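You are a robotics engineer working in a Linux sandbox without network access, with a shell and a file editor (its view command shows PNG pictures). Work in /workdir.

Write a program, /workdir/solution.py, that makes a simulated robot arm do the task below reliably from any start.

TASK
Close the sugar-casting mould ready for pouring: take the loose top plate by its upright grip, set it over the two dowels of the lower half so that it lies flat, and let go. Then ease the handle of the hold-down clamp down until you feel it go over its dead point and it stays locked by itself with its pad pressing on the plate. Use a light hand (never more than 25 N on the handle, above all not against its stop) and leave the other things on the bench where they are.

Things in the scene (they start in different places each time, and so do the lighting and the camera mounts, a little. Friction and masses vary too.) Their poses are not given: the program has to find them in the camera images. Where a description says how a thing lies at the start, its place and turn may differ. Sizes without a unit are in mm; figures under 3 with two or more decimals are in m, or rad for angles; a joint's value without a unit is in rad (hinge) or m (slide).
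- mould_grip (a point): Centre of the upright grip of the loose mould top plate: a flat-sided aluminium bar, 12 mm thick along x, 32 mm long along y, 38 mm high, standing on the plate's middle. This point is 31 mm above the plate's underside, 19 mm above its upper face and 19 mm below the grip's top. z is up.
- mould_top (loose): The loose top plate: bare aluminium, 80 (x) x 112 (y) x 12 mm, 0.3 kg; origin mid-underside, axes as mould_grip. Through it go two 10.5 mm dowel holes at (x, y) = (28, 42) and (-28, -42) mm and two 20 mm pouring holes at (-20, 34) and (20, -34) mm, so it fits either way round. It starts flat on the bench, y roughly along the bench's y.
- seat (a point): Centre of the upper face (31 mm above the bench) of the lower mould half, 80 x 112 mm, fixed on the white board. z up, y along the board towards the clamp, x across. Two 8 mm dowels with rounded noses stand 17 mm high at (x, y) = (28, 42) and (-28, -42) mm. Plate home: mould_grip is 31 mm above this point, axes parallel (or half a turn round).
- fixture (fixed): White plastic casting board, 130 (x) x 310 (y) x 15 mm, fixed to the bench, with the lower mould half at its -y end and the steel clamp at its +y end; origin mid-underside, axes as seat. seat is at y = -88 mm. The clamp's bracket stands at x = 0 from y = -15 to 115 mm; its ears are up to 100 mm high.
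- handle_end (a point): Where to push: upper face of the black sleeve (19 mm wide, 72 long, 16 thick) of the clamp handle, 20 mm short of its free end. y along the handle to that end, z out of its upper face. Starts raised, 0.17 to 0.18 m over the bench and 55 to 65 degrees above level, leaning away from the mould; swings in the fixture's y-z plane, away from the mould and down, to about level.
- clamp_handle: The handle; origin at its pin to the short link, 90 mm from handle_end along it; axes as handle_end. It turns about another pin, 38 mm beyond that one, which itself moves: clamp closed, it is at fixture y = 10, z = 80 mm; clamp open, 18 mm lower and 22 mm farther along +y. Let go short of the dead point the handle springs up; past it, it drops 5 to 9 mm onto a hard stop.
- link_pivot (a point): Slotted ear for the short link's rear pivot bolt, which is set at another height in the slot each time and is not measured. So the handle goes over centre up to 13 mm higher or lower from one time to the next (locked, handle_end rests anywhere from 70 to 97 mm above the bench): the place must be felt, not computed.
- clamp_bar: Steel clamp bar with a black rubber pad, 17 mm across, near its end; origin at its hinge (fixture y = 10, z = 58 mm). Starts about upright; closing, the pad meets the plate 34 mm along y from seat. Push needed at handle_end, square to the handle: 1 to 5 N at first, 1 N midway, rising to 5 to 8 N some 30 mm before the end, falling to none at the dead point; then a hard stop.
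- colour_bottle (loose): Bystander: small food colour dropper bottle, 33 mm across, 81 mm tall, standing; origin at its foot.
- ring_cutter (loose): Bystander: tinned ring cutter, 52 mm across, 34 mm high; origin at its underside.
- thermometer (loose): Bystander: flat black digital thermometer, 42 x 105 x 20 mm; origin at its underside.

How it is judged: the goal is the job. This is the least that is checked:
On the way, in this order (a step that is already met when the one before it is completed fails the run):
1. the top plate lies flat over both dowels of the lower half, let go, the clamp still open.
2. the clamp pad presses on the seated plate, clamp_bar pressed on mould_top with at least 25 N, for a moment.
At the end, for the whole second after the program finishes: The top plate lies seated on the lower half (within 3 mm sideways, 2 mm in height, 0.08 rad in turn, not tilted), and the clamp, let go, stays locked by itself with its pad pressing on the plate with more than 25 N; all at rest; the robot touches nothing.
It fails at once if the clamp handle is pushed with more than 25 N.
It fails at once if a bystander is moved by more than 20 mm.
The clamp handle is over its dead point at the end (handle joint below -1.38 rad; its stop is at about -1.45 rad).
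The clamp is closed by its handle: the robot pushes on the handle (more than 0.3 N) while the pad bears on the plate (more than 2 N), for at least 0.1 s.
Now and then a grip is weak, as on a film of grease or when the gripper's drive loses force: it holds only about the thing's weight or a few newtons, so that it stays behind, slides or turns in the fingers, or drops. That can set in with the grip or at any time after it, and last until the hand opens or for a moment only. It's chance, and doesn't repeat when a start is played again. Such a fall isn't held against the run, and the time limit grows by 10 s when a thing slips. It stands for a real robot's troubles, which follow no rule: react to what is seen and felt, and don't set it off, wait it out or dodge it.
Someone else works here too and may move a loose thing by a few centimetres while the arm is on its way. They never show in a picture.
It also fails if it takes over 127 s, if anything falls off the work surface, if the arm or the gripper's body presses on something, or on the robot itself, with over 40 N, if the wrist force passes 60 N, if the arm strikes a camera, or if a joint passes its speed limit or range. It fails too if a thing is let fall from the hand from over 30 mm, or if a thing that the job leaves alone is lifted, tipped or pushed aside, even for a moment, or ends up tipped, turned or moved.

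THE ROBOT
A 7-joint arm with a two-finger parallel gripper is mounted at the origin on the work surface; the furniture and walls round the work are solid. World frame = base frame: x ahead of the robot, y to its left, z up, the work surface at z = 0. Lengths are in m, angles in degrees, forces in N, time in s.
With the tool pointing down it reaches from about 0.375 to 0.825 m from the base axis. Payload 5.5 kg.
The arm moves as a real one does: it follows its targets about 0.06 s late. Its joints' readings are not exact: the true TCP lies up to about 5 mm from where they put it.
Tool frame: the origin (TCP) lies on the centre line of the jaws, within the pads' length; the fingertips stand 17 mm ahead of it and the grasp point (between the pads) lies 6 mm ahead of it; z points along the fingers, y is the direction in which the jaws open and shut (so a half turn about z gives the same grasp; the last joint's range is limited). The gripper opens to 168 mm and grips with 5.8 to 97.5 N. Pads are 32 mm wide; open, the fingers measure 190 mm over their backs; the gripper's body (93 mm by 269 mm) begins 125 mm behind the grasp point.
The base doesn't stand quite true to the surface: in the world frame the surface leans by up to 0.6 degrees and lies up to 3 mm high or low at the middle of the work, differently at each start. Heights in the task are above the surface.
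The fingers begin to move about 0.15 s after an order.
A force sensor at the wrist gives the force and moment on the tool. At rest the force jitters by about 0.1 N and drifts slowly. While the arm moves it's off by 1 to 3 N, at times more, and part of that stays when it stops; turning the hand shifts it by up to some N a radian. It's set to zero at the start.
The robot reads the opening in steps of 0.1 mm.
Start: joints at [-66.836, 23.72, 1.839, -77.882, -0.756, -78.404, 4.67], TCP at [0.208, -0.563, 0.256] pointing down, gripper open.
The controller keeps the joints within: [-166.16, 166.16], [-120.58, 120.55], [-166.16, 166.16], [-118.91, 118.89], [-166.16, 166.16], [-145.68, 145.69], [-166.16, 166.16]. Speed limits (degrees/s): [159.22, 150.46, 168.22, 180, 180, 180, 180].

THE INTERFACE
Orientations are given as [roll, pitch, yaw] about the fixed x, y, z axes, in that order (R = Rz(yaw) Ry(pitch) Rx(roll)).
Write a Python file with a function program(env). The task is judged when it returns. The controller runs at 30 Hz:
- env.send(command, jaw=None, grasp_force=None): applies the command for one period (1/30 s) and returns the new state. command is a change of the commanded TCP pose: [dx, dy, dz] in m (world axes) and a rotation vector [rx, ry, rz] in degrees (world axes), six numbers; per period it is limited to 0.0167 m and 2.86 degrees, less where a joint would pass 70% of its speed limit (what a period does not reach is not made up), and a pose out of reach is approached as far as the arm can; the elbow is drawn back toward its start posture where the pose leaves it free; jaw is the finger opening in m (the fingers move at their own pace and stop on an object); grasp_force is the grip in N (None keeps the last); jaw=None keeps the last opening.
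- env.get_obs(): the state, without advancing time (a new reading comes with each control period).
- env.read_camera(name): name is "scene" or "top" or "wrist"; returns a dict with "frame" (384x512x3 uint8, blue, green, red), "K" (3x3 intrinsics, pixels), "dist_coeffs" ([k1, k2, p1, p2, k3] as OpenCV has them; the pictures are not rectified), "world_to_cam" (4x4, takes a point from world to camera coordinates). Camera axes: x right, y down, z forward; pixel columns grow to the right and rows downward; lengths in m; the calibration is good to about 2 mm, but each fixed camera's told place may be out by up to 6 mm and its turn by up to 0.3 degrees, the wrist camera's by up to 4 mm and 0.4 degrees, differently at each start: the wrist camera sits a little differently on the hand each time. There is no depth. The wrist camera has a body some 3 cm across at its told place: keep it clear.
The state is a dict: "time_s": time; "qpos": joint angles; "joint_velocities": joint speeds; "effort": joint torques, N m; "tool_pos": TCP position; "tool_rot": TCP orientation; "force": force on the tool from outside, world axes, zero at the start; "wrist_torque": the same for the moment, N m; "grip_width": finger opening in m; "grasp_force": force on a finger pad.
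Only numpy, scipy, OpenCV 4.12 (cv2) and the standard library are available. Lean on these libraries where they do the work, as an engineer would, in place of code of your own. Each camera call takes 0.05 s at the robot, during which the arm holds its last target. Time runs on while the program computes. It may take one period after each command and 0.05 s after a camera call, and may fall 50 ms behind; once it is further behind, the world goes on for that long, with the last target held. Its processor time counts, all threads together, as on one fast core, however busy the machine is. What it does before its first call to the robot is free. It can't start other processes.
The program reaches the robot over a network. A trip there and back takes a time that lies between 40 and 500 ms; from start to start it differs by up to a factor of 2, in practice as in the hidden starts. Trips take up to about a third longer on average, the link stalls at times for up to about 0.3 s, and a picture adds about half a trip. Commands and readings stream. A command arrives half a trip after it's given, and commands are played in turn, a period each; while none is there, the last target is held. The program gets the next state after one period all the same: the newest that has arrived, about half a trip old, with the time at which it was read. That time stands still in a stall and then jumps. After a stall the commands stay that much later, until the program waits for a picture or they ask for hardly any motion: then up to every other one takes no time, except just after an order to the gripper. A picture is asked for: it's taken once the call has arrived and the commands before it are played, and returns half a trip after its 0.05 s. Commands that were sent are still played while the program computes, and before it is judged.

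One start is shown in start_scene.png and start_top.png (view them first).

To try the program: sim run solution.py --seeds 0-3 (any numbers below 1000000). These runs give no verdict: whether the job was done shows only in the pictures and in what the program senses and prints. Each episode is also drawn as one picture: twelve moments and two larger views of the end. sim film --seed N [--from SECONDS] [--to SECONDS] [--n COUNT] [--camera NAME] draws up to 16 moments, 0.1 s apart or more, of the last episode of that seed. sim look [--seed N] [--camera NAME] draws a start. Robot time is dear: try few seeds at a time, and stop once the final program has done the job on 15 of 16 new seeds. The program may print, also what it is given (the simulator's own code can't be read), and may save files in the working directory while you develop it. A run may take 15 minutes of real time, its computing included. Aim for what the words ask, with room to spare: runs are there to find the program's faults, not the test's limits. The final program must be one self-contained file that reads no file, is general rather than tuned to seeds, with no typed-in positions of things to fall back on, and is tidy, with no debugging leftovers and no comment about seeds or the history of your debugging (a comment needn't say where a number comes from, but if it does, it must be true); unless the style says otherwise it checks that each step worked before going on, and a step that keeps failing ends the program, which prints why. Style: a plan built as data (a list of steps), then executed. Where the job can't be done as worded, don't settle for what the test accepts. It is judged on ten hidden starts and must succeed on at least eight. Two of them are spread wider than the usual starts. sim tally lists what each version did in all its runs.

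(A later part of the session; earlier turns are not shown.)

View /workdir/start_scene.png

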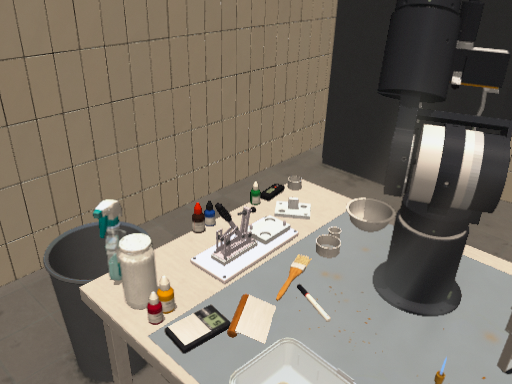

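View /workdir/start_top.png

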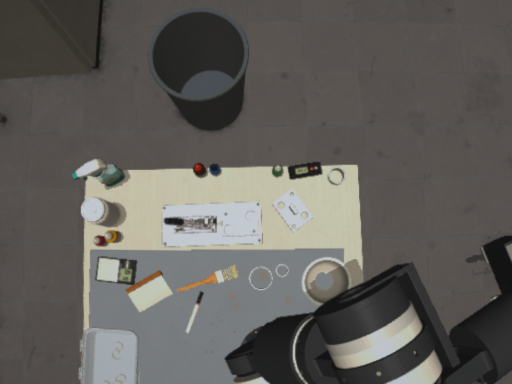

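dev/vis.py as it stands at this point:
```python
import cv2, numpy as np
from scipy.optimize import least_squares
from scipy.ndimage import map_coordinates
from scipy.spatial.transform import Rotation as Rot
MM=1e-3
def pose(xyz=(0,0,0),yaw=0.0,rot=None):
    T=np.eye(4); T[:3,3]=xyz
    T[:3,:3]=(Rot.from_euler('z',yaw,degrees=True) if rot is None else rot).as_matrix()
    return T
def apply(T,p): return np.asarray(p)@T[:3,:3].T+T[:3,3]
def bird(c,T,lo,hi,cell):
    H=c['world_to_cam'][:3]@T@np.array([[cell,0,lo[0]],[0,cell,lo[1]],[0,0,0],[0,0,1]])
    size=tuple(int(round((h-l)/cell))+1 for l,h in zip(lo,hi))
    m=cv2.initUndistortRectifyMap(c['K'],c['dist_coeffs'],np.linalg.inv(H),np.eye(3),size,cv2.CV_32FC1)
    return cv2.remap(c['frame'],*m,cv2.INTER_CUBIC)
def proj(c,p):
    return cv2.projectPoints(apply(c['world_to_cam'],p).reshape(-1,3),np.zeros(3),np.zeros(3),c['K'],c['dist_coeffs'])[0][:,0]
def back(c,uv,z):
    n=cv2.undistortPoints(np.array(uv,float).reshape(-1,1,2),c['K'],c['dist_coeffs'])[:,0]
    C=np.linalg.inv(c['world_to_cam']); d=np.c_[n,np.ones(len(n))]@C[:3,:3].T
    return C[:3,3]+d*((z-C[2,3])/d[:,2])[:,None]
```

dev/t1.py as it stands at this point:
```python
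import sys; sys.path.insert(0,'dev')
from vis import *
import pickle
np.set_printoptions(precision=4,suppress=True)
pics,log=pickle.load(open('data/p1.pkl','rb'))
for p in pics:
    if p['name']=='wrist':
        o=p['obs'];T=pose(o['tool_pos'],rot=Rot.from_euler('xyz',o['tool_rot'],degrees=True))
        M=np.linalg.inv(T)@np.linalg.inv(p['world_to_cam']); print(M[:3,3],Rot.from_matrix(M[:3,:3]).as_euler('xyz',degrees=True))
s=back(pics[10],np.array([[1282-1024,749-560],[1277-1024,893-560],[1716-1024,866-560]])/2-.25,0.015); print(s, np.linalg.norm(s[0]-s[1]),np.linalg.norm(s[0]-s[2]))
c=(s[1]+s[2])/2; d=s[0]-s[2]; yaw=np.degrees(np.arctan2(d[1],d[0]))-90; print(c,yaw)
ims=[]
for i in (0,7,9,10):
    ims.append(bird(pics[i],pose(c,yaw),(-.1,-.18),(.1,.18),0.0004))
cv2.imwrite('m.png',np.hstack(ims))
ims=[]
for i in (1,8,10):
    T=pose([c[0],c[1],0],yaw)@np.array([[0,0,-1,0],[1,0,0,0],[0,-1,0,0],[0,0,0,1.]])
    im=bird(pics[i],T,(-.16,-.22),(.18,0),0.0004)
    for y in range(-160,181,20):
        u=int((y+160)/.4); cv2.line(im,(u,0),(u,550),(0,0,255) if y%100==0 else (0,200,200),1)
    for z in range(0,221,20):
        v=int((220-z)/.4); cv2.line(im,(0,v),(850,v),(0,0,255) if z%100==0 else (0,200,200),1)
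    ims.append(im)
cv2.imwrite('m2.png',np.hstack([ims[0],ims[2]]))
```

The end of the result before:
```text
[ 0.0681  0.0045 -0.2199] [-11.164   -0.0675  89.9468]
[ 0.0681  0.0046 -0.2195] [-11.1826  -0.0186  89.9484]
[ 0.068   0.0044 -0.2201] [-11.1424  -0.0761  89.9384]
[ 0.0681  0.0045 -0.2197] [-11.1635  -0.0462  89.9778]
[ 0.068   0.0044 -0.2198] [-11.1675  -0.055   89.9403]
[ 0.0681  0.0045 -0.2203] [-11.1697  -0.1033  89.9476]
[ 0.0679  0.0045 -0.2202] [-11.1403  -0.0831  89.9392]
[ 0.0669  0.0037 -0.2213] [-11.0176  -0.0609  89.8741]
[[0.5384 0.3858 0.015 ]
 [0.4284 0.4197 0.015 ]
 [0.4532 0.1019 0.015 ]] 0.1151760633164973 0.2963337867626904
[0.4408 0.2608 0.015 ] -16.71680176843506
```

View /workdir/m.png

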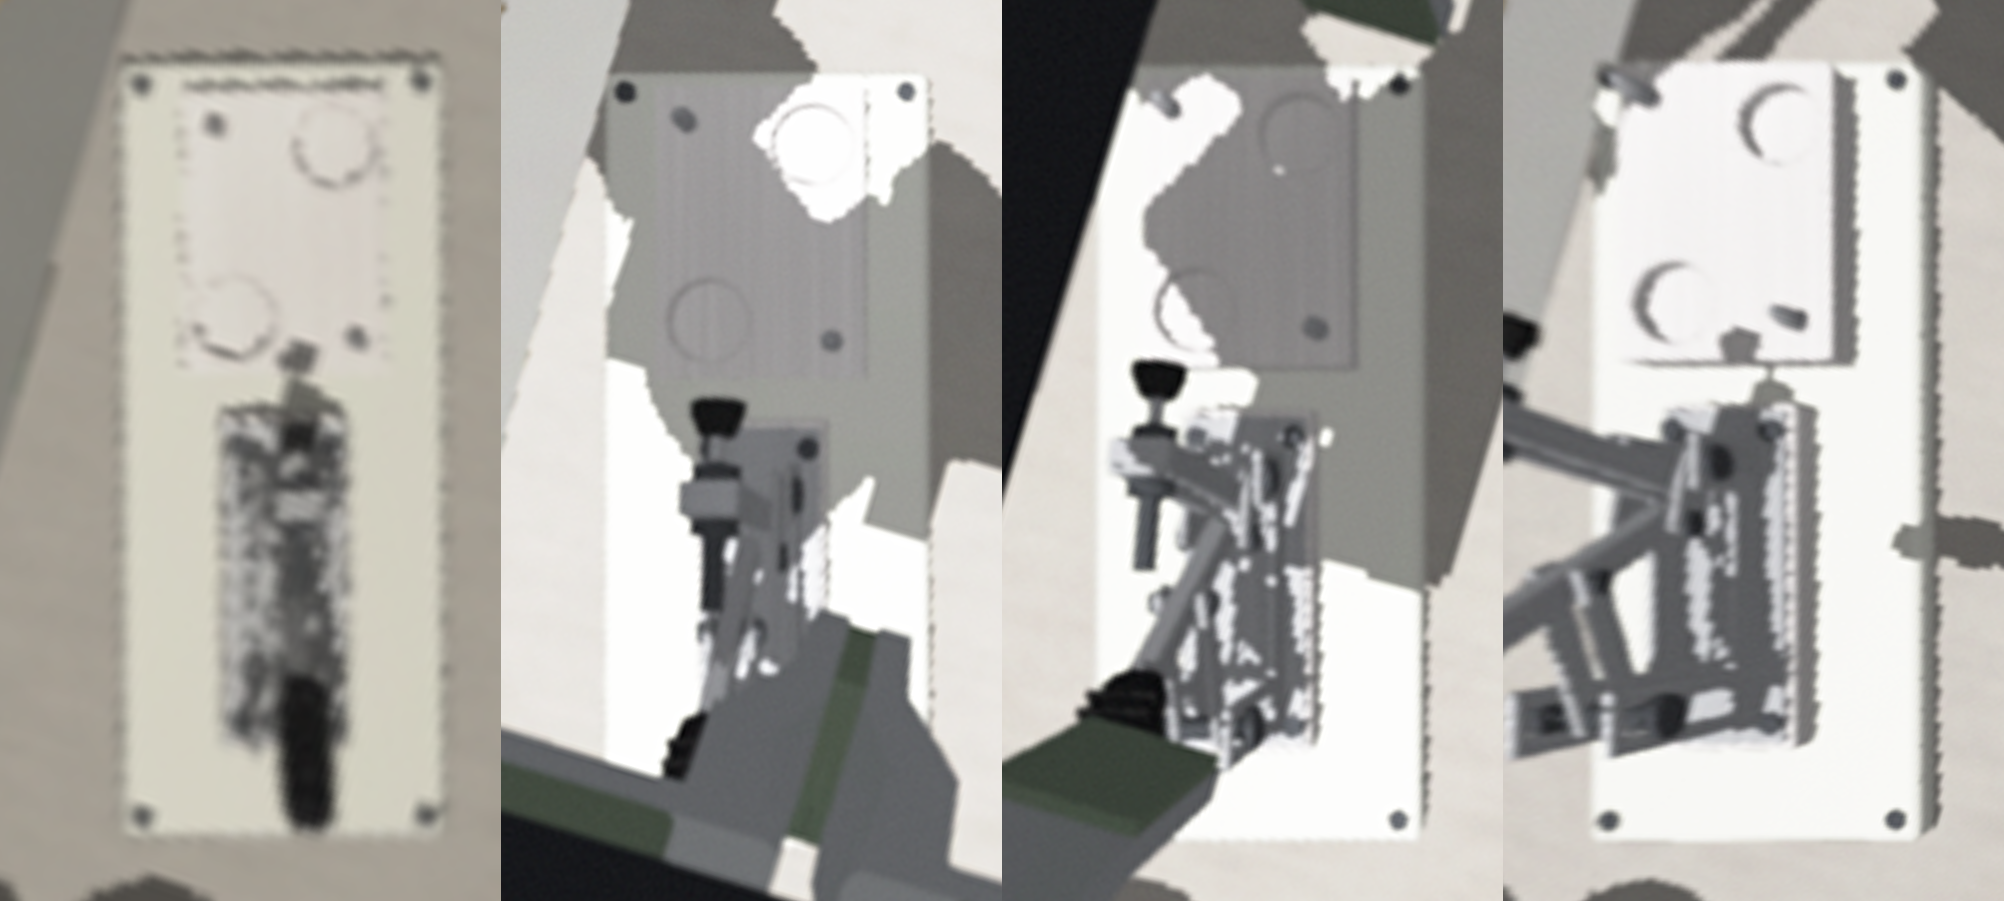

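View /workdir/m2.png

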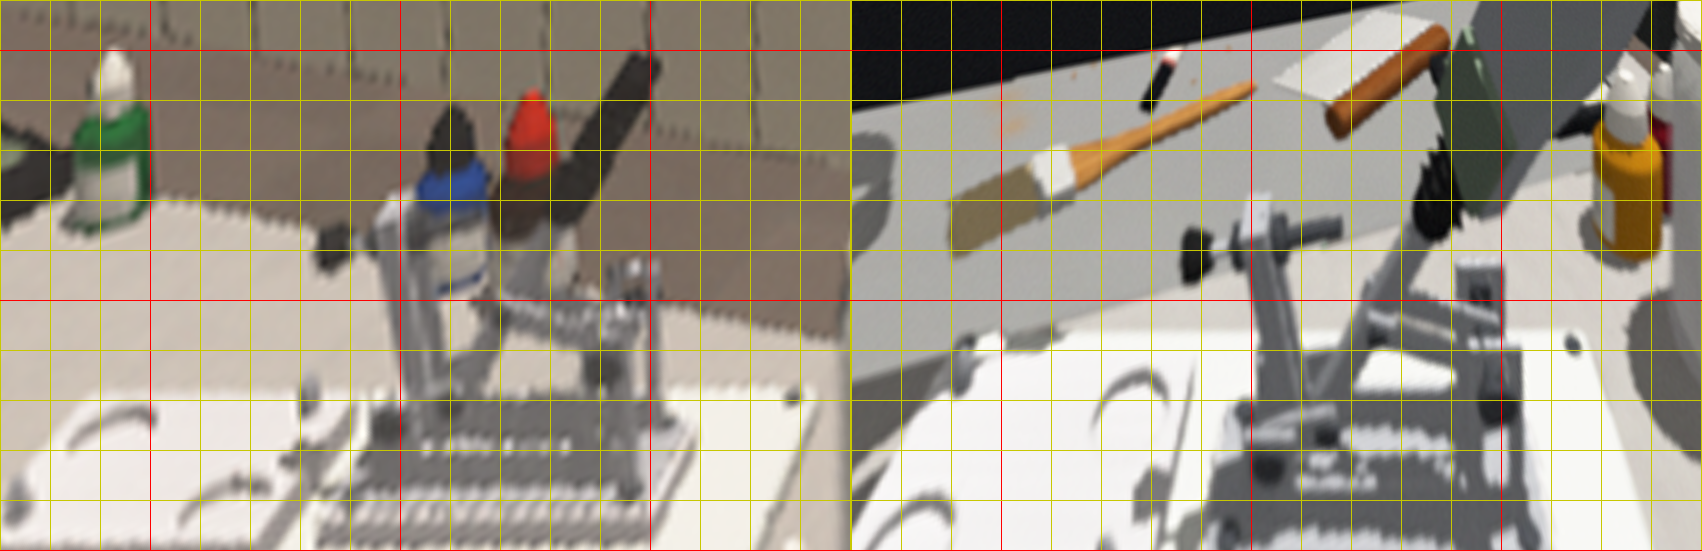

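```bash
cd /workdir; python3 -c "import matplotlib; print(matplotlib.__version__)"; cat > dev/plot.py <<'E'
import cv2,numpy as np
def plot(panels,fn,w=1800,h=260):
    out=[]
    cols=[(0,0,220),(0,150,0),(220,0,0),(0,0,0),(200,0,200),(0,160,200)]
    for title,x,ys in panels:
        x=np.asarray(x); ys=np.asarray(ys).reshape(len(x),-1); im=np.full((h,w,3),255,np.uint8)
        x0,x1,y0,y1=x.min(),x.max(),ys.min(),ys.max()+1e-9
        X=lambda v:50+(v-x0)/(x1-x0)*(w-60); Y=lambda v:h-20-(v-y0)/(y1-y0)*(h-40)
        def ticks(a,b,n):
            s=10**np.floor(np.log10((b-a)/n)); s*=min(k for k in(1,2,5,10) if (b-a)/(s*k)<=n); return np.arange(np.ceil(a/s)*s,b,s)
        for t in ticks(x0,x1,30): cv2.line(im,(int(X(t)),0),(int(X(t)),h-20),(225,)*3); cv2.putText(im,f'{t:.4g}',(int(X(t))-10,h-5),0,.4,(0,0,0))
        for t in ticks(y0,y1,10): cv2.line(im,(50,int(Y(t))),(w,int(Y(t))),(225,)*3); cv2.putText(im,f'{round(t,6):.4g}',(2,int(Y(t))),0,.4,(0,0,0))
        for k in range(ys.shape[1]): cv2.polylines(im,[np.c_[X(x),Y(ys[:,k])].astype(np.int32)],False,cols[k],1,cv2.LINE_AA)
        cv2.putText(im,title,(60,14),0,.5,(0,0,0)); out.append(im)
    cv2.imwrite(fn,np.vstack(out))
E
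cat > dev/t2.py <<'E'
import sys; sys.path.insert(0,'dev')
from plot import *
import pickle
pics,log=pickle.load(open('data/p1.pkl','rb'))
t=np.array([o['time_s'] for _,o in log]); p=np.array([o['tool_pos'] for _,o in log]); c=np.array([a for a,_ in log])
plot([('err',t,np.clip((p-c)*1e3,-5,5)),('p',t,p),('f',t,[o['force'] for _,o in log]),('w',t,[o['grip_width'] for _,o in log]),('dt',t[1:],np.diff(t))],'m.png')
E
python3 dev/t2.py
```

View /workdir/m.png

```text
Traceback (most recent call last):
  File "<string>", line 1, in <module>
    import matplotlib; print(matplotlib.__version__)
    ^^^^^^^^^^^^^^^^^
ModuleNotFoundError: No module named 'matplotlib'
```

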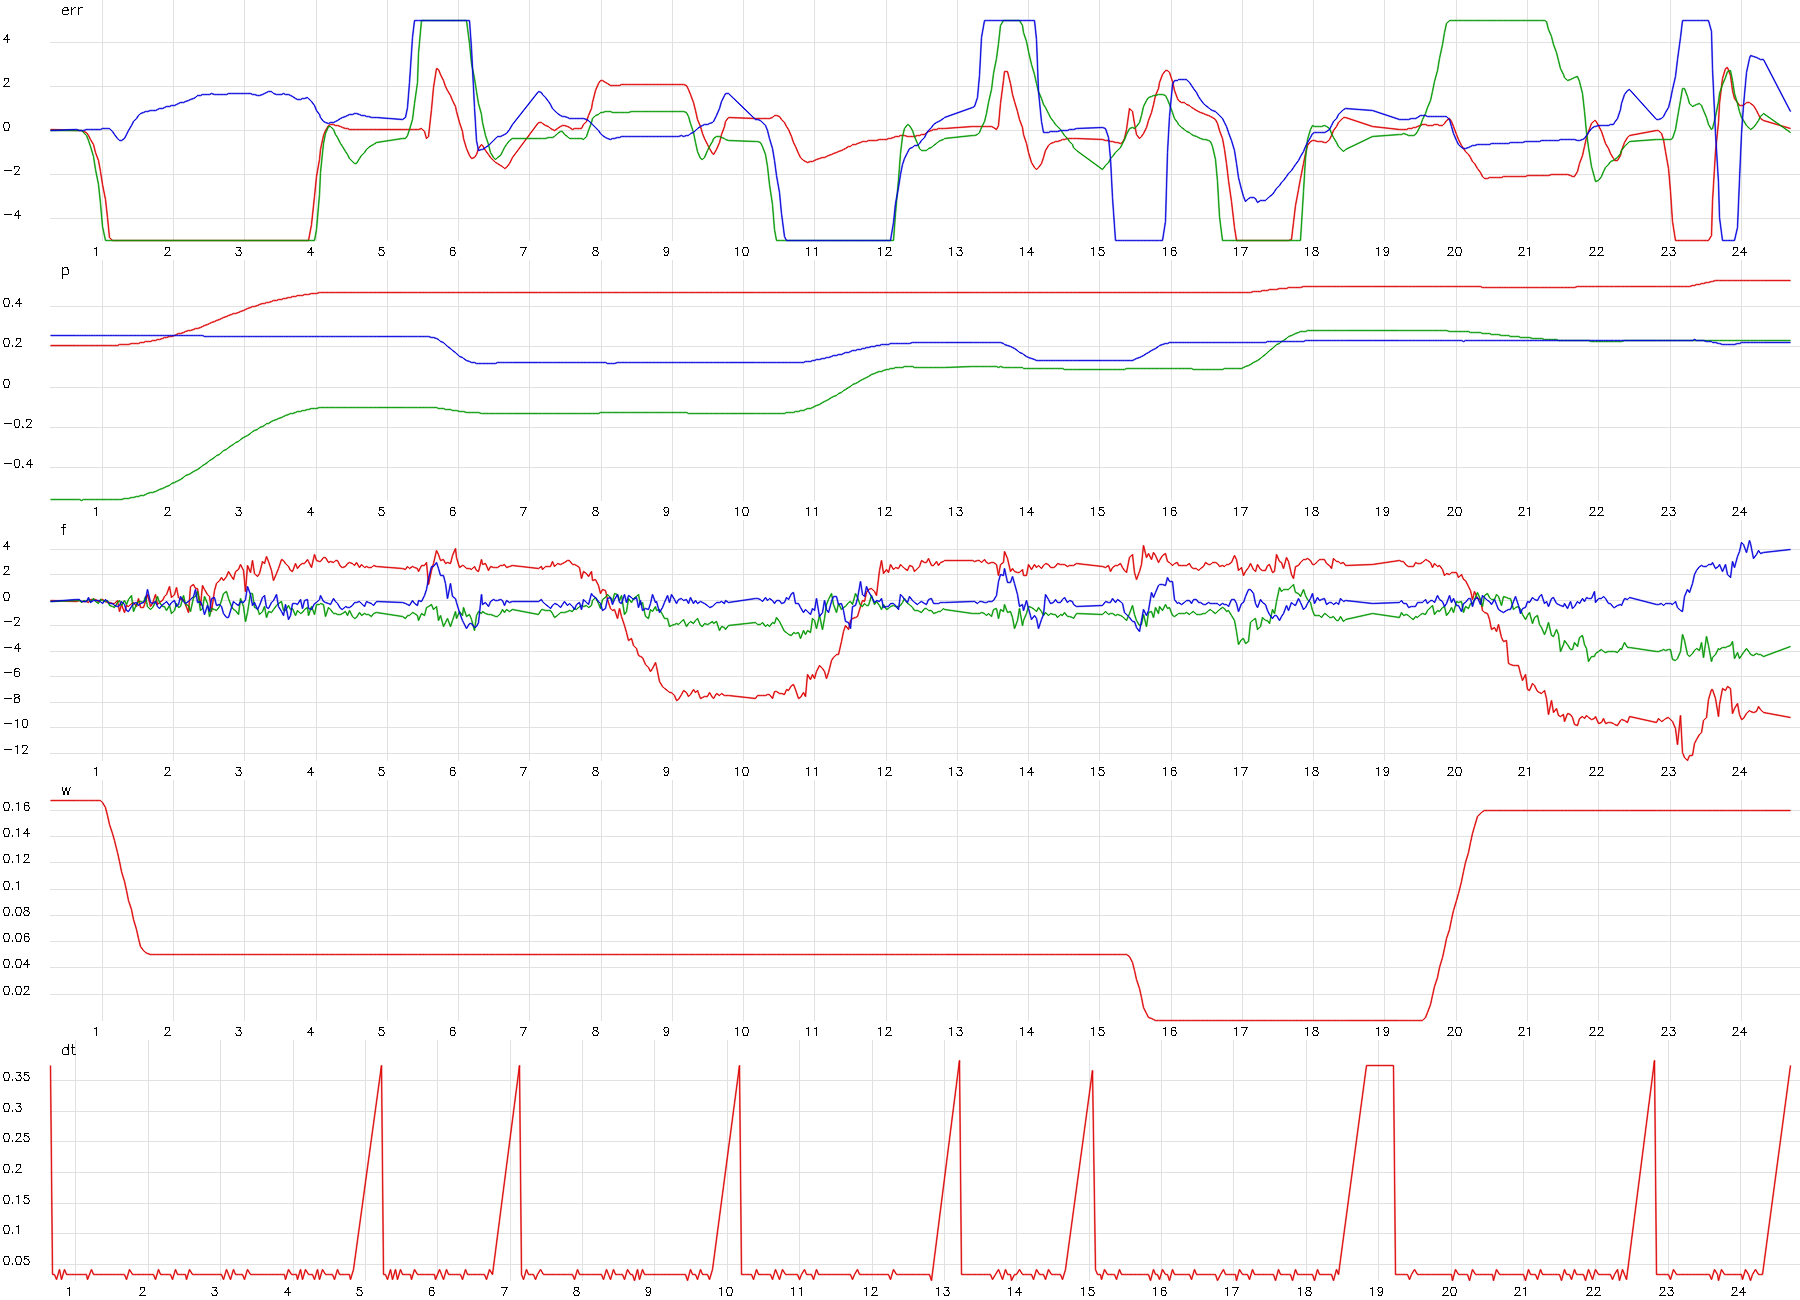

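```bash
cd /workdir; cat > dev/vision.py <<'E'
from collections import namedtuple
from dataclasses import dataclass
from itertools import product

import cv2
import numpy as np
from numpy.linalg import inv, norm
from scipy.ndimage import map_coordinates
from scipy.optimize import least_squares
from scipy.spatial.transform import Rotation as Rot

MM = 1e-3


# ---------------------------------------------------------------- poses

def pose(xyz=(0, 0, 0), rpy=(0, 0, 0)):
    """4x4 transform from a position in m and roll, pitch, yaw in degrees."""
    T = np.eye(4)
    T[:3, :3] = Rot.from_euler("xyz", rpy, degrees=True).as_matrix()
    T[:3, 3] = xyz
    return T


def shift(x=0.0, y=0.0, z=0.0):
    """Translation given in mm."""
    return pose(np.array([x, y, z]) * MM)


def turn(yaw):
    return pose(rpy=(0, 0, yaw))


def angles(T):
    return Rot.from_matrix(T[:3, :3]).as_euler("xyz", degrees=True)


def tilt(T):
    return np.degrees(np.arccos(np.clip(T[2, 2], -1, 1)))


def level(T):
    return pose(T[:3, 3], (0, 0, angles(T)[2]))


def bearing(T):
    return np.degrees(np.arctan2(T[1, 3], T[0, 3]))


def wrap(angle):
    return (angle + 180) % 360 - 180


def apply(T, points):
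    return np.asarray(points) @ T[:3, :3].T + T[:3, 3]


# ---------------------------------------------------------------- shapes

# Points on a thing's edges, the normals of the walls there (into the air), whether
# each lies at the foot of its wall, and whether it belongs to a telltale feature.
Edges = namedtuple("Edges", "points normals foot telltale")


def rectangle(width, length, y=0.0):
    points, normals = [], []
    for side in (-1, 1):
        for t in np.arange(3 - length / 2, length / 2 - 2, 3):
            points.append((side * width / 2, y + t))
            normals.append((side, 0))
        for t in np.arange(3 - width / 2, width / 2 - 2, 3):
            points.append((t, y + side * length / 2))
            normals.append((0, side))
    return np.array(points), np.array(normals)


def circle(x, y, diameter, hole=True):
    a = np.linspace(0, 2 * np.pi, 24, endpoint=False)
    radial = np.c_[np.cos(a), np.sin(a)]
    return (x, y) + radial * diameter / 2, -radial if hole else radial


def edges(*walls):
    """Edge model from walls given as (outline, top z, foot z or None, telltale), in mm."""
    rows = [(np.r_[p, z] * MM, np.r_[n, 0.0], foot, telltale)
            for outline, top, bottom, telltale in walls
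            for z, foot in ((top, False), (bottom, True)) if z is not None
            for p, n in zip(*outline)]
    return Edges(*map(np.array, zip(*rows)))


def box(xs, ys, zs):
    return np.array(list(product(xs, ys, zs))) * MM


SEAT = shift(0, -88, 31)
PLATE = edges(
    (rectangle(80, 112), 12, 0, False),
    (rectangle(12, 32), 50, None, False),
    *[(circle(28 * s, 42 * s, 10.5), 12, None, False) for s in (-1, 1)],
    *[(circle(-20 * s, 34 * s, 20), 12, None, True) for s in (-1, 1)])
FIXTURE = edges(
    (rectangle(130, 310), 15, 0, False),
    (rectangle(80, 112, y=-88), 31, 15, False),
    *[(circle(x, y, 8, hole=False), 16, None, True) for x in (-57, 57) for y in (-147, 147)])


# ---------------------------------------------------------------- vision

Fit = namedtuple("Fit", "pose support telltale")


class View:
    """One picture with its calibration and a mask of the pixels that show the scene."""

    def __init__(self, shot):
        self.image = shot["frame"].astype(np.float32)
        self.K, self.distortion = shot["K"], shot["dist_coeffs"]
        self.from_world = shot["world_to_cam"]
        self.pose = inv(self.from_world)
        self.clear = np.ones(self.image.shape[:2], np.uint8)
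        smooth = cv2.GaussianBlur(self.image, (0, 0), 0.6)
        self.gradient = np.dstack([cv2.Sobel(smooth, cv2.CV_32F, *d, scale=1 / 8)
                                   for d in ((1, 0), (0, 1))])

    def project(self, points):
        return cv2.projectPoints(apply(self.from_world, points), np.zeros(3), np.zeros(3),
                                 self.K, self.distortion)[0][:, 0]

    @staticmethod
    def sample(image, pixels, method=cv2.INTER_LINEAR):
        return cv2.remap(image, np.atleast_3d(pixels).astype(np.float32), None, method)

    def hide(self, corners):
        """Mask what a convex body with these corners covers."""
        hull = cv2.convexHull(self.project(corners).round().astype(np.int32))
        cv2.fillConvexPoly(self.clear, hull, 0)

    def rectify(self, image, plane, count, cell):
        """Resample the picture on a grid centred on the origin of the plane's x-y."""
        corner = -(np.array(count) - 1) / 2 * cell
        grid = np.array([[cell, 0, corner[0]], [0, cell, corner[1]], [0, 0, 0], [0, 0, 1]])
        maps = cv2.initUndistortRectifyMap(self.K, self.distortion,
                                           inv(self.from_world[:3] @ plane @ grid), np.eye(3),
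                                           count, cv2.CV_32FC1)
        return cv2.remap(image, *maps, cv2.INTER_LINEAR)

    def search(self, model, face, around, reach, yaws, cell):
        """Poses of the model, best first, by matching the edge directions of its face at
        height `face` against the picture, within `reach` (x, y) of the pose `around`."""
        on_face = (abs(model.points[:, 2] - face) < 2 * MM) & ~model.foot
        points, normals = model.points[on_face], model.normals[on_face]
        radius = int(norm(points[:, :2], axis=1).max() / cell) + 2
        half = np.ceil(np.array(reach) / cell).astype(int)
        count = tuple(int(n) for n in 2 * (half + radius) + 1)
        plane = around @ pose((0, 0, face))
        flat = cv2.GaussianBlur(self.rectify(self.image, plane, count, cell), (0, 0), 0.7)
        gx, gy = (cv2.Sobel(flat, cv2.CV_32F, *d, scale=1 / 8) for d in ((1, 0), (0, 1)))
        # Doubled angles ignore polarity; saturating lets faint edges count like shadows.
        weight = self.rectify(self.clear, plane, count, cell) / ((gx**2 + gy**2).sum(2) + 12)
        field = np.dstack([(gx**2 - gy**2).sum(2) * weight, (2 * gx * gy).sum(2) * weight])
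        found = []
        for yaw in yaws:
            col, row = (apply(turn(yaw), points)[:, :2] / cell + radius).round().astype(int).T
            doubled = 2 * (np.arctan2(normals[:, 1], normals[:, 0]) + np.radians(yaw))
            template = np.zeros((2 * radius + 1, 2 * radius + 1, 2), np.float32)
            np.add.at(template, (row, col), np.c_[np.cos(doubled), np.sin(doubled)])
            _, score, _, at = cv2.minMaxLoc(cv2.matchTemplate(field, template, cv2.TM_CCORR))
            found.append((score / len(points), around @ pose((*(at - half) * cell, 0), (0, 0, yaw))))
        return sorted(found, key=lambda f: -f[0])

    def match(self, model, T, span):
        """For each visible model point: its index, the edge's normal in the picture, the
        edge pixel within `span` pixels along that normal, and how far off that is."""
        points, normals = apply(T, model.points), model.normals @ T[:3, :3].T
        pixels = self.project(points)
        along = self.project(points + np.cross(normals, T[:3, 2]) * MM) - pixels
        across = along[:, ::-1] * (1, -1) / norm(along, axis=1, keepdims=True)
        sight = self.pose[:3, 3] - points
        facing = (sight * normals).sum(1) > 0.12 * norm(sight, axis=1)
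        clear = self.sample(self.clear, pixels[None], cv2.INTER_NEAREST)[0] > 0
        index = np.flatnonzero(clear & (facing | ~model.foot))
        if not len(index):
            return index, across[:0], pixels[:0], np.zeros(0)
        pixels, across = pixels[index], across[index]
        steps = np.arange(-span, span + 0.1, 0.2)
        line = pixels[:, None] + steps[:, None] * across[:, None]
        gx, gy = (self.sample(np.ascontiguousarray(g), line, cv2.INTER_CUBIC)
                  for g in np.split(self.gradient, 2, axis=2))
        strength = norm(gx * across[:, :1, None] + gy * across[:, 1:, None], axis=2)
        total = np.sqrt((gx**2 + gy**2).sum(2))
        peak = np.zeros_like(strength, bool)
        peak[:, 1:-1] = (strength[:, 1:-1] > strength[:, :-2]) & (strength[:, 1:-1] >= strength[:, 2:])
        peak &= (strength > 2) & (strength > 0.85 * total)
        merit = peak * strength / (strength + 5) * np.exp(-(steps / span)**2)
        offset = steps[merit.argmax(1)]
        return (index, across, pixels + offset[:, None] * across,
                np.where(peak.any(1), abs(offset), np.inf))


def refine(views, model, start, sigma, spans=(4, 3, 2, 2)):
    """Fit the model's pose to the edges in the views. `sigma` says how far it may be from
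    `start`: x, y, z in mm and roll, pitch, yaw in degrees, in the model's own axes."""
    def placed(x):
        return start @ pose(x[:3] * MM, x[3:])

    def residuals(x, pairs):
        T = placed(x)
        misses = np.concatenate([((view.project(apply(T, points)) - pixels) * across).sum(1)
                                 for view, points, across, pixels in pairs])
        return np.r_[0.6 * np.sign(misses) * np.sqrt(np.log1p((misses / 0.6)**2)), x / sigma]

    x = np.zeros(6)
    for span in spans:
        pairs = []
        for view in views:
            index, across, pixels, off = view.match(model, placed(x), span)
            hit = np.isfinite(off)
            if hit.any():
                pairs.append((view, model.points[index[hit]], across[hit], pixels[hit]))
        if not pairs:
            return Fit(start, 0.0, 0.0)
        x = least_squares(residuals, x, args=(pairs,), method="lm", max_nfev=28).x
    matches = [view.match(model, placed(x), 2) for view in views]
    close = np.concatenate([m[3] for m in matches]) < 0.9
    telltale = model.telltale[np.concatenate([m[0] for m in matches])]
    return Fit(placed(x), close.sum() / max(len(close), 100),
               close[telltale].sum() / max(telltale.sum(), 12))
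E
cat > dev/draw.py <<'E'
import cv2,numpy as np
from vision import *
def draw(view,fits,z=3,crop=True,size=None):
    im=cv2.resize(view.image.astype(np.uint8),None,fx=z,fy=z,interpolation=cv2.INTER_CUBIC)
    m=cv2.resize(view.clear,None,fx=z,fy=z,interpolation=cv2.INTER_NEAREST)==0
    im[m]=(im[m]*0.7+np.array([60,0,0])).astype(np.uint8)
    for model,T in fits:
        i,a,p,off=view.match(model,T,2); uv=view.project(apply(T,model.points))[i]
        for q,o in zip((uv+.5)*z-.5,off): cv2.circle(im,tuple((q*8).astype(int)),8,(0,200,0) if o<.9 else (0,0,255),-1,cv2.LINE_AA,3)
    if size:
        c=(view.project(apply(fits[0][1],[[0,0,0.01]]))[0]+.5)*z
        im=cv2.getRectSubPix(im,size,tuple(c.astype(int).astype(float)))
    return im
def grid(ims,n):
    ims=list(ims)+[ims[0]*0]*(-len(ims)%n)
    return np.vstack([np.hstack(ims[i:i+n]) for i in range(0,len(ims),n)])
def P(T): return np.r_[T[:3,3]*1e3,angles(T)].round(2)
np.set_printoptions(precision=3,suppress=True,linewidth=200)
E
cat > dev/t3.py <<'E'
import sys; sys.path.insert(0,'dev')
from draw import *
import pickle,time
cv2.setNumThreads(1)
pics,log=pickle.load(open('data/p1.pkl','rb'))
v=View(pics[0]); t=time.process_time()
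f=v.search(FIXTURE,.015,pose((.55,0,0)),(.25,.5),range(-90,90,2),.003);print(time.process_time()-t,[(round(s,2),P(T)) for s,T in f[:3]])
F=f[0][1]
v.hide(apply(F,box((-65,65),(-155,155),(15,))))
p=v.search(PLATE,.012,pose((.55,0,0)),(.25,.5),range(-90,90,4),.0025);print(time.process_time()-t,[(round(s,2),P(T)) for s,T in p[:6]])
ims=[]
for i in (2,3,4):
    v=View(pics[i]); t=time.process_time()
    q=v.search(PLATE,.012,p[0][1],(.06,.06),range(-90,90,3),.0015)
    r=refine([v],PLATE,q[0][1],(5,5,5,1,1,5)); print(time.process_time()-t,q[0][0],P(r.pose),r[1:]); ims.append(draw(v,[(PLATE,r.pose)],4,size=(640,640)))
    r=refine([v],PLATE,q[0][1],(5,5,15,10,10,5)); print('   free',P(r.pose),r[1:])
for i in (7,9,10):
    v=View(pics[i]); t=time.process_time()
    q=v.search(FIXTURE,.015,F,(.02,.02),np.arange(-3,3.1,1),.0015)
    r=refine([v],FIXTURE,q[0][1],(5,5,5,1,1,5)); print(time.process_time()-t,q[0][0],P(r.pose),r[1:]); ims.append(draw(v,[(FIXTURE,r.pose)],2.5,size=(640,640)))
cv2.imwrite('m.png',grid(ims,3))
# props
from vis import back
def tri(*obs):
    A=np.zeros((3,3));b=np.zeros(3)
    for c,uv in obs:
        C=inv(c['world_to_cam'])[:3,3]; d=back(c,[uv],0)[0]-C; d/=norm(d); M=np.eye(3)-np.outer(d,d); A+=M;b+=M@C
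    return np.linalg.solve(A,b)
print('jar',tri((pics[0],(102,209)),(pics[1],(126,251))),'spray',tri((pics[0],(100,163)),(pics[1],(98,213))))
E
python3 dev/t3.py
```

View /workdir/m.png

```text
1.1384874569999999 [(0.67, array([451., 258.,   0.,   0.,   0., -18.])), (0.66, array([454., 258.,   0.,   0.,   0., -16.])), (0.52, array([454., 258.,   0.,   0.,   0., -20.]))]
1.767784607 [(0.92, array([ 422.5, -145. ,    0. ,    0. ,    0. ,   18. ])), (0.86, array([ 422.5, -145. ,    0. ,    0. ,    0. ,   14. ])), (0.58, array([ 420., -145.,    0.,    0.,    0.,   22.])), (0.57, array([ 425., -145.,    0.,    0.,    0.,   10.])), (0.38, array([ 417.5, -145. ,    0. ,    0. ,    0. ,   26. ])), (0.34, array([ 420., -150.,    0.,    0.,    0.,    6.]))]
0.4664835680000001 0.7490787331117402 [ 420.97 -138.15    3.43    0.38   -1.03   16.56] (np.float64(0.8181818181818182), np.float64(0.8125))
   free [ 421.14 -137.82    3.86    2.91   -2.34   16.29] (np.float64(0.8099173553719008), np.float64(0.8125))
0.4447738379999997 0.6681078989571387 [ 420.18 -138.87    1.99    0.05   -1.1    16.53] (np.float64(0.78099173553719), np.float64(0.8541666666666666))
   free [ 419.56 -138.9     0.64    0.54    2.65   16.6 ] (np.float64(0.743801652892562), np.float64(0.8125))
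0.382873569 0.491831893220954 [ 417.43 -139.94    2.2     0.58   -0.57   16.45] (np.float64(0.5251798561151079), np.float64(0.5833333333333334))
   free [ 417.27 -139.72    1.33    2.16   -0.85   16.22] (np.float64(0.5323741007194245), np.float64(0.6041666666666666))
0.2530834500000001 0.5654874245325724 [447.09 262.15  -3.44  -0.04  -1.22 -16.69] (np.float64(0.6363636363636364), np.float64(0.4895833333333333))
0.3047519059999999 0.6385020017623901 [443.42 261.28  -1.02  -0.09  -0.27 -16.72] (np.float64(0.7018633540372671), np.float64(0.5))
0.21511245599999995 0.6795864105224609 [443.78 259.59   2.84   0.5    0.26 -16.98] (np.float64(0.7623318385650224), np.float64(0.625))
jar [0.452 0.501 0.165] spray [0.569 0.491 0.217]
```

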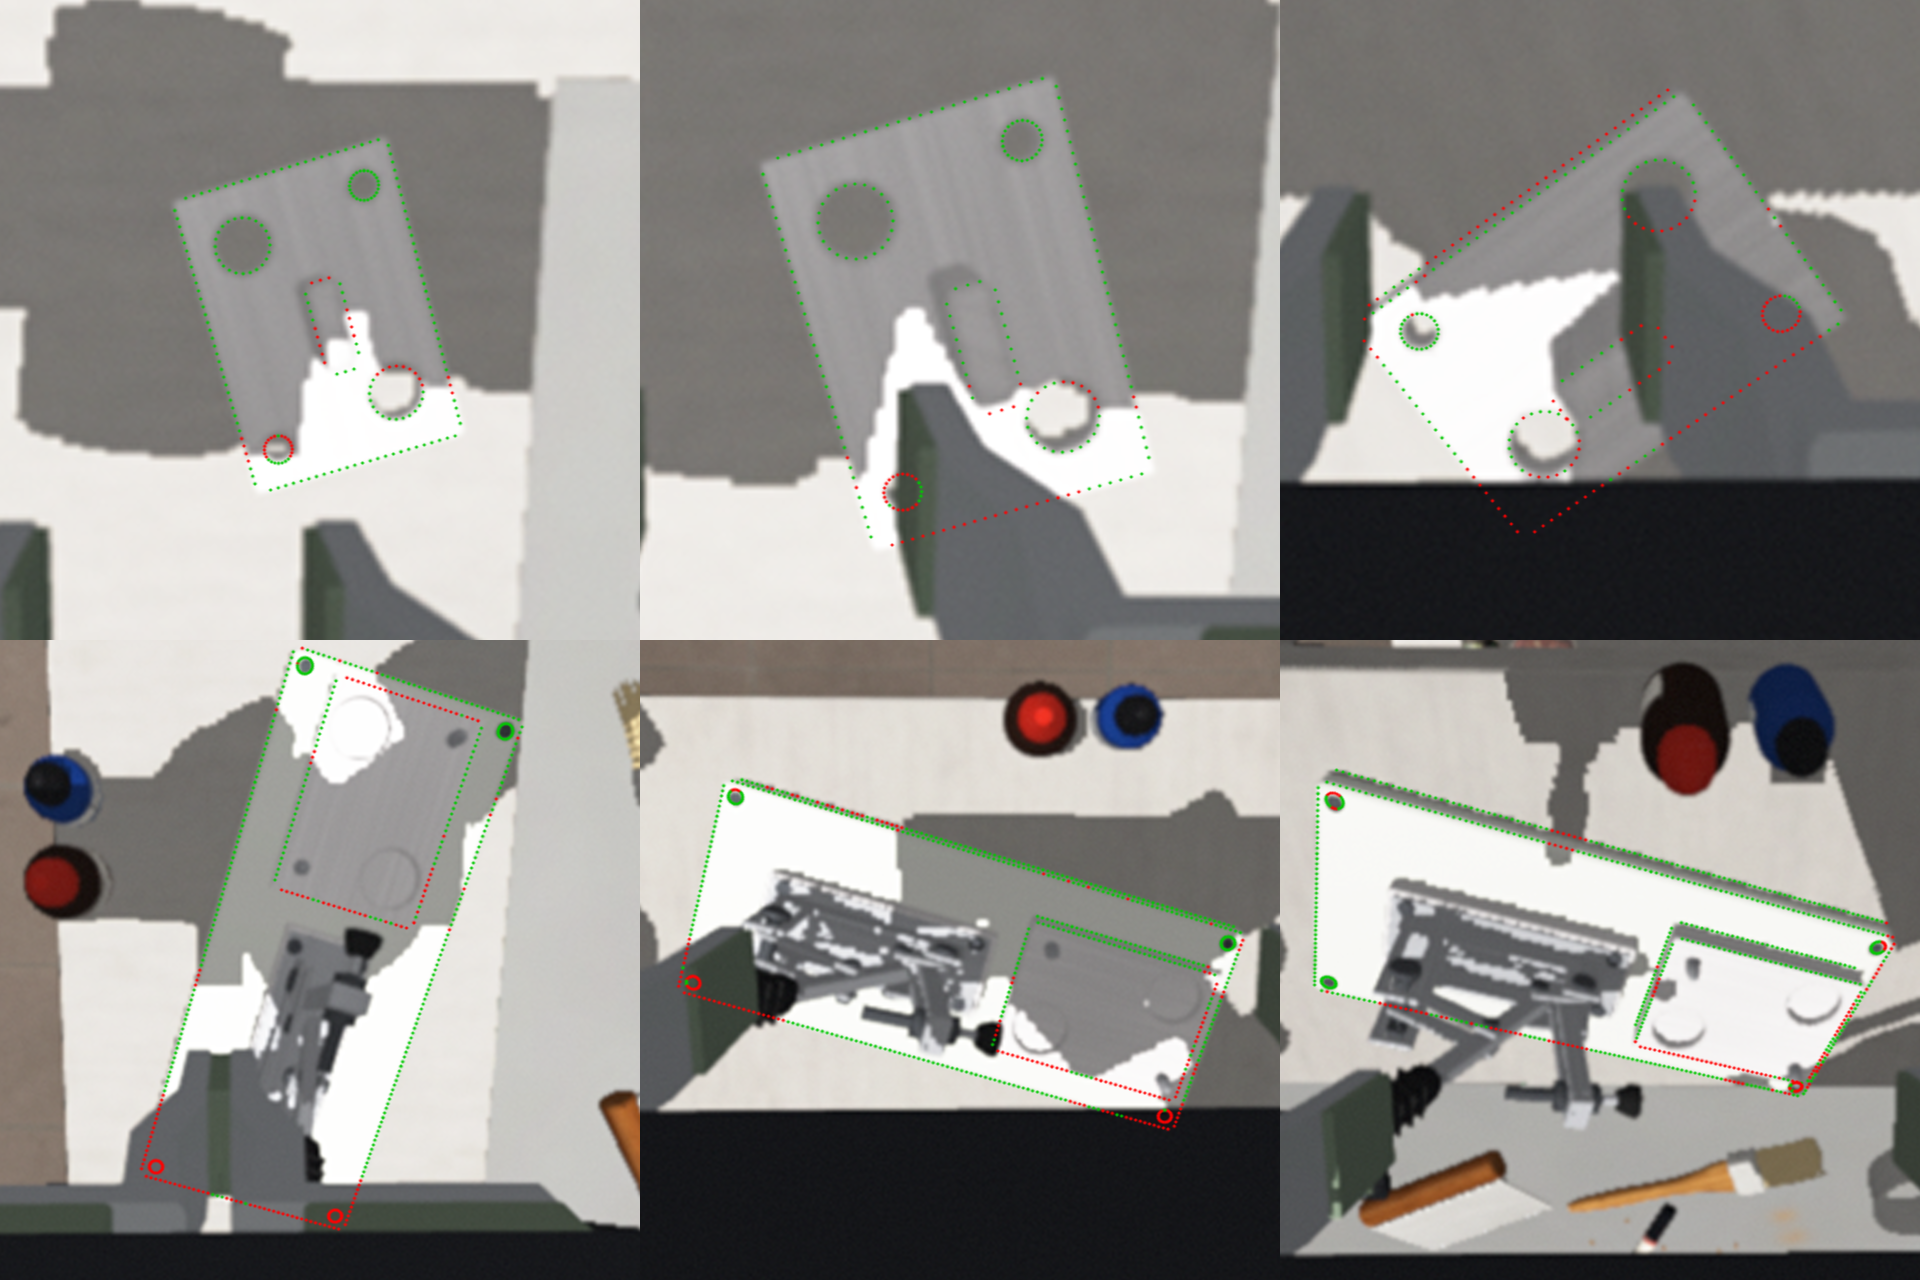

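```bash
cd /workdir; for s in $(seq 6 29); do sim look --seed $s --camera top >/dev/null; done; ls pics | wc -l; cat > dev/t4.py <<'E'
import sys; sys.path.insert(0,'dev')
from draw import *
import pickle,time
pics,log=pickle.load(open('data/p1.pkl','rb'))
ims=[]
for i in list(range(1,7))+list(range(9,33)):
    c=dict(pics[0]); c['frame']=cv2.imread(f'pics/look_{i}.png'); v=View(c)
    f=v.search(FIXTURE,.015,pose((.55,0,0)),(.25,.5),range(-90,90,2),.003); F=f[0][1]
    alt=lambda f:max(s for s,T in f if norm(T[:3,3]-f[0][1][:3,3])>.02)
    v.hide(apply(F,box((-65,65),(-155,155),(15,))))
    p=v.search(PLATE,.012,pose((.55,0,0)),(.25,.5),range(-90,90,4),.0025)
    print(i,round(f[0][0],2),round(alt(f),2),P(F)[[0,1,5]],round(p[0][0],2),round(alt(p),2),P(p[0][1])[[0,1,5]])
    v.clear[:]=1
    im=cv2.resize(c['frame'],None,fx=1.3,fy=1.3,interpolation=cv2.INTER_CUBIC)
    for T,b in((F,box((-65,65),(-155,155),(15,))),(p[0][1],box((-40,40),(-56,56),(12,)))):
        for q in v.project(apply(T,b)): cv2.circle(im,tuple((q*1.3).astype(int)),2,(0,0,255),-1)
    ims.append(im[180:380,100:510])
cv2.imwrite('m.png',grid(ims,5))
E
python3 dev/t4.py
```

View /workdir/m.png

```text
34
1 0.67 0.4 [451. 258. -18.] 0.92 0.34 [ 422.5 -145.    18. ]
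2 0.71 0.37 [475. 273.  16.] 0.82 0.52 [ 492.5 -195.   -66. ]
3 0.53 0.45 [451. 264. -12.] 0.75 0.4 [465.  -82.5 -42. ]
4 0.72 0.36 [487. 240.   4.] 0.89 0.44 [ 425.  -132.5   74. ]
5 0.62 0.39 [454. 213. -12.] 0.77 0.34 [430. -75. -10.]
6 0.54 0.36 [469. 237.  -6.] 0.77 0.35 [467.5 -57.5  74. ]
9 0.49 0.38 [451. 198.  -6.] 0.51 0.47 [ 467.5 -170.   -58. ]
10 0.66 0.38 [499. 312.  -8.] 0.8 0.34 [472.5  25.  -42. ]
11 0.65 0.37 [406. 216.  12.] 0.88 0.35 [ 425. -120.   34.]
12 0.61 0.44 [478. 171.   8.] 0.78 0.48 [ 445. -100.   14.]
13 0.7 0.35 [469. 207. -10.] 0.93 0.35 [ 497.5 -180.    78. ]
14 0.73 0.42 [430. 195. -16.] 0.86 0.34 [ 355.  -202.5   74. ]
15 0.51 0.37 [469. 243. -14.] 0.81 0.49 [ 430. -155.  -46.]
16 0.7 0.39 [505. 249.  -8.] 0.91 0.48 [507.5   0.    6. ]
17 0.8 0.34 [466. 168.  14.] 0.74 0.36 [ 407.5 -152.5  -30. ]
18 0.54 0.42 [457. 216. -16.] 0.54 0.39 [457.5 -65.  -78. ]
19 0.6 0.37 [445. 231.  -4.] 0.75 0.48 [ 430.  -167.5  -18. ]
20 0.67 0.33 [448. 279.  -4.] 0.9 0.38 [ 447.5 -140.   -10. ]
21 0.6 0.32 [469. 258. -14.] 0.9 0.35 [465. -55. -22.]
22 0.65 0.37 [475. 243. -14.] 0.85 0.38 [425. -95.  82.]
23 0.73 0.35 [475. 261.   2.] 0.69 0.35 [ 487.5 -142.5   74. ]
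24 0.58 0.38 [448. 288. -16.] 0.8 0.34 [ 380. -165.  -46.]
25 0.58 0.4 [439. 231.   4.] 0.79 0.33 [ 430.  -147.5   86. ]
26 0.52 0.37 [493. 285. -16.] 0.79 0.34 [ 460.  -137.5  -58. ]
27 0.61 0.37 [487. 135.   0.] 0.46 0.43 [305.  477.5  -2. ]
28 0.63 0.35 [478. 180.  -6.] 0.87 0.39 [452.5 -75.  -58. ]
29 0.62 0.41 [463. 261.   8.] 0.78 0.35 [ 480.  -202.5   70. ]
30 0.54 0.45 [457. 234.  -6.] 0.77 0.36 [467.5 -40.  -90. ]
31 0.68 0.38 [424. 279. -14.] 0.77 0.43 [ 490.  -137.5  -50. ]
32 0.79 0.4 [445. 135.  -8.] 0.78 0.34 [ 372.5 -180.   -90. ]
```

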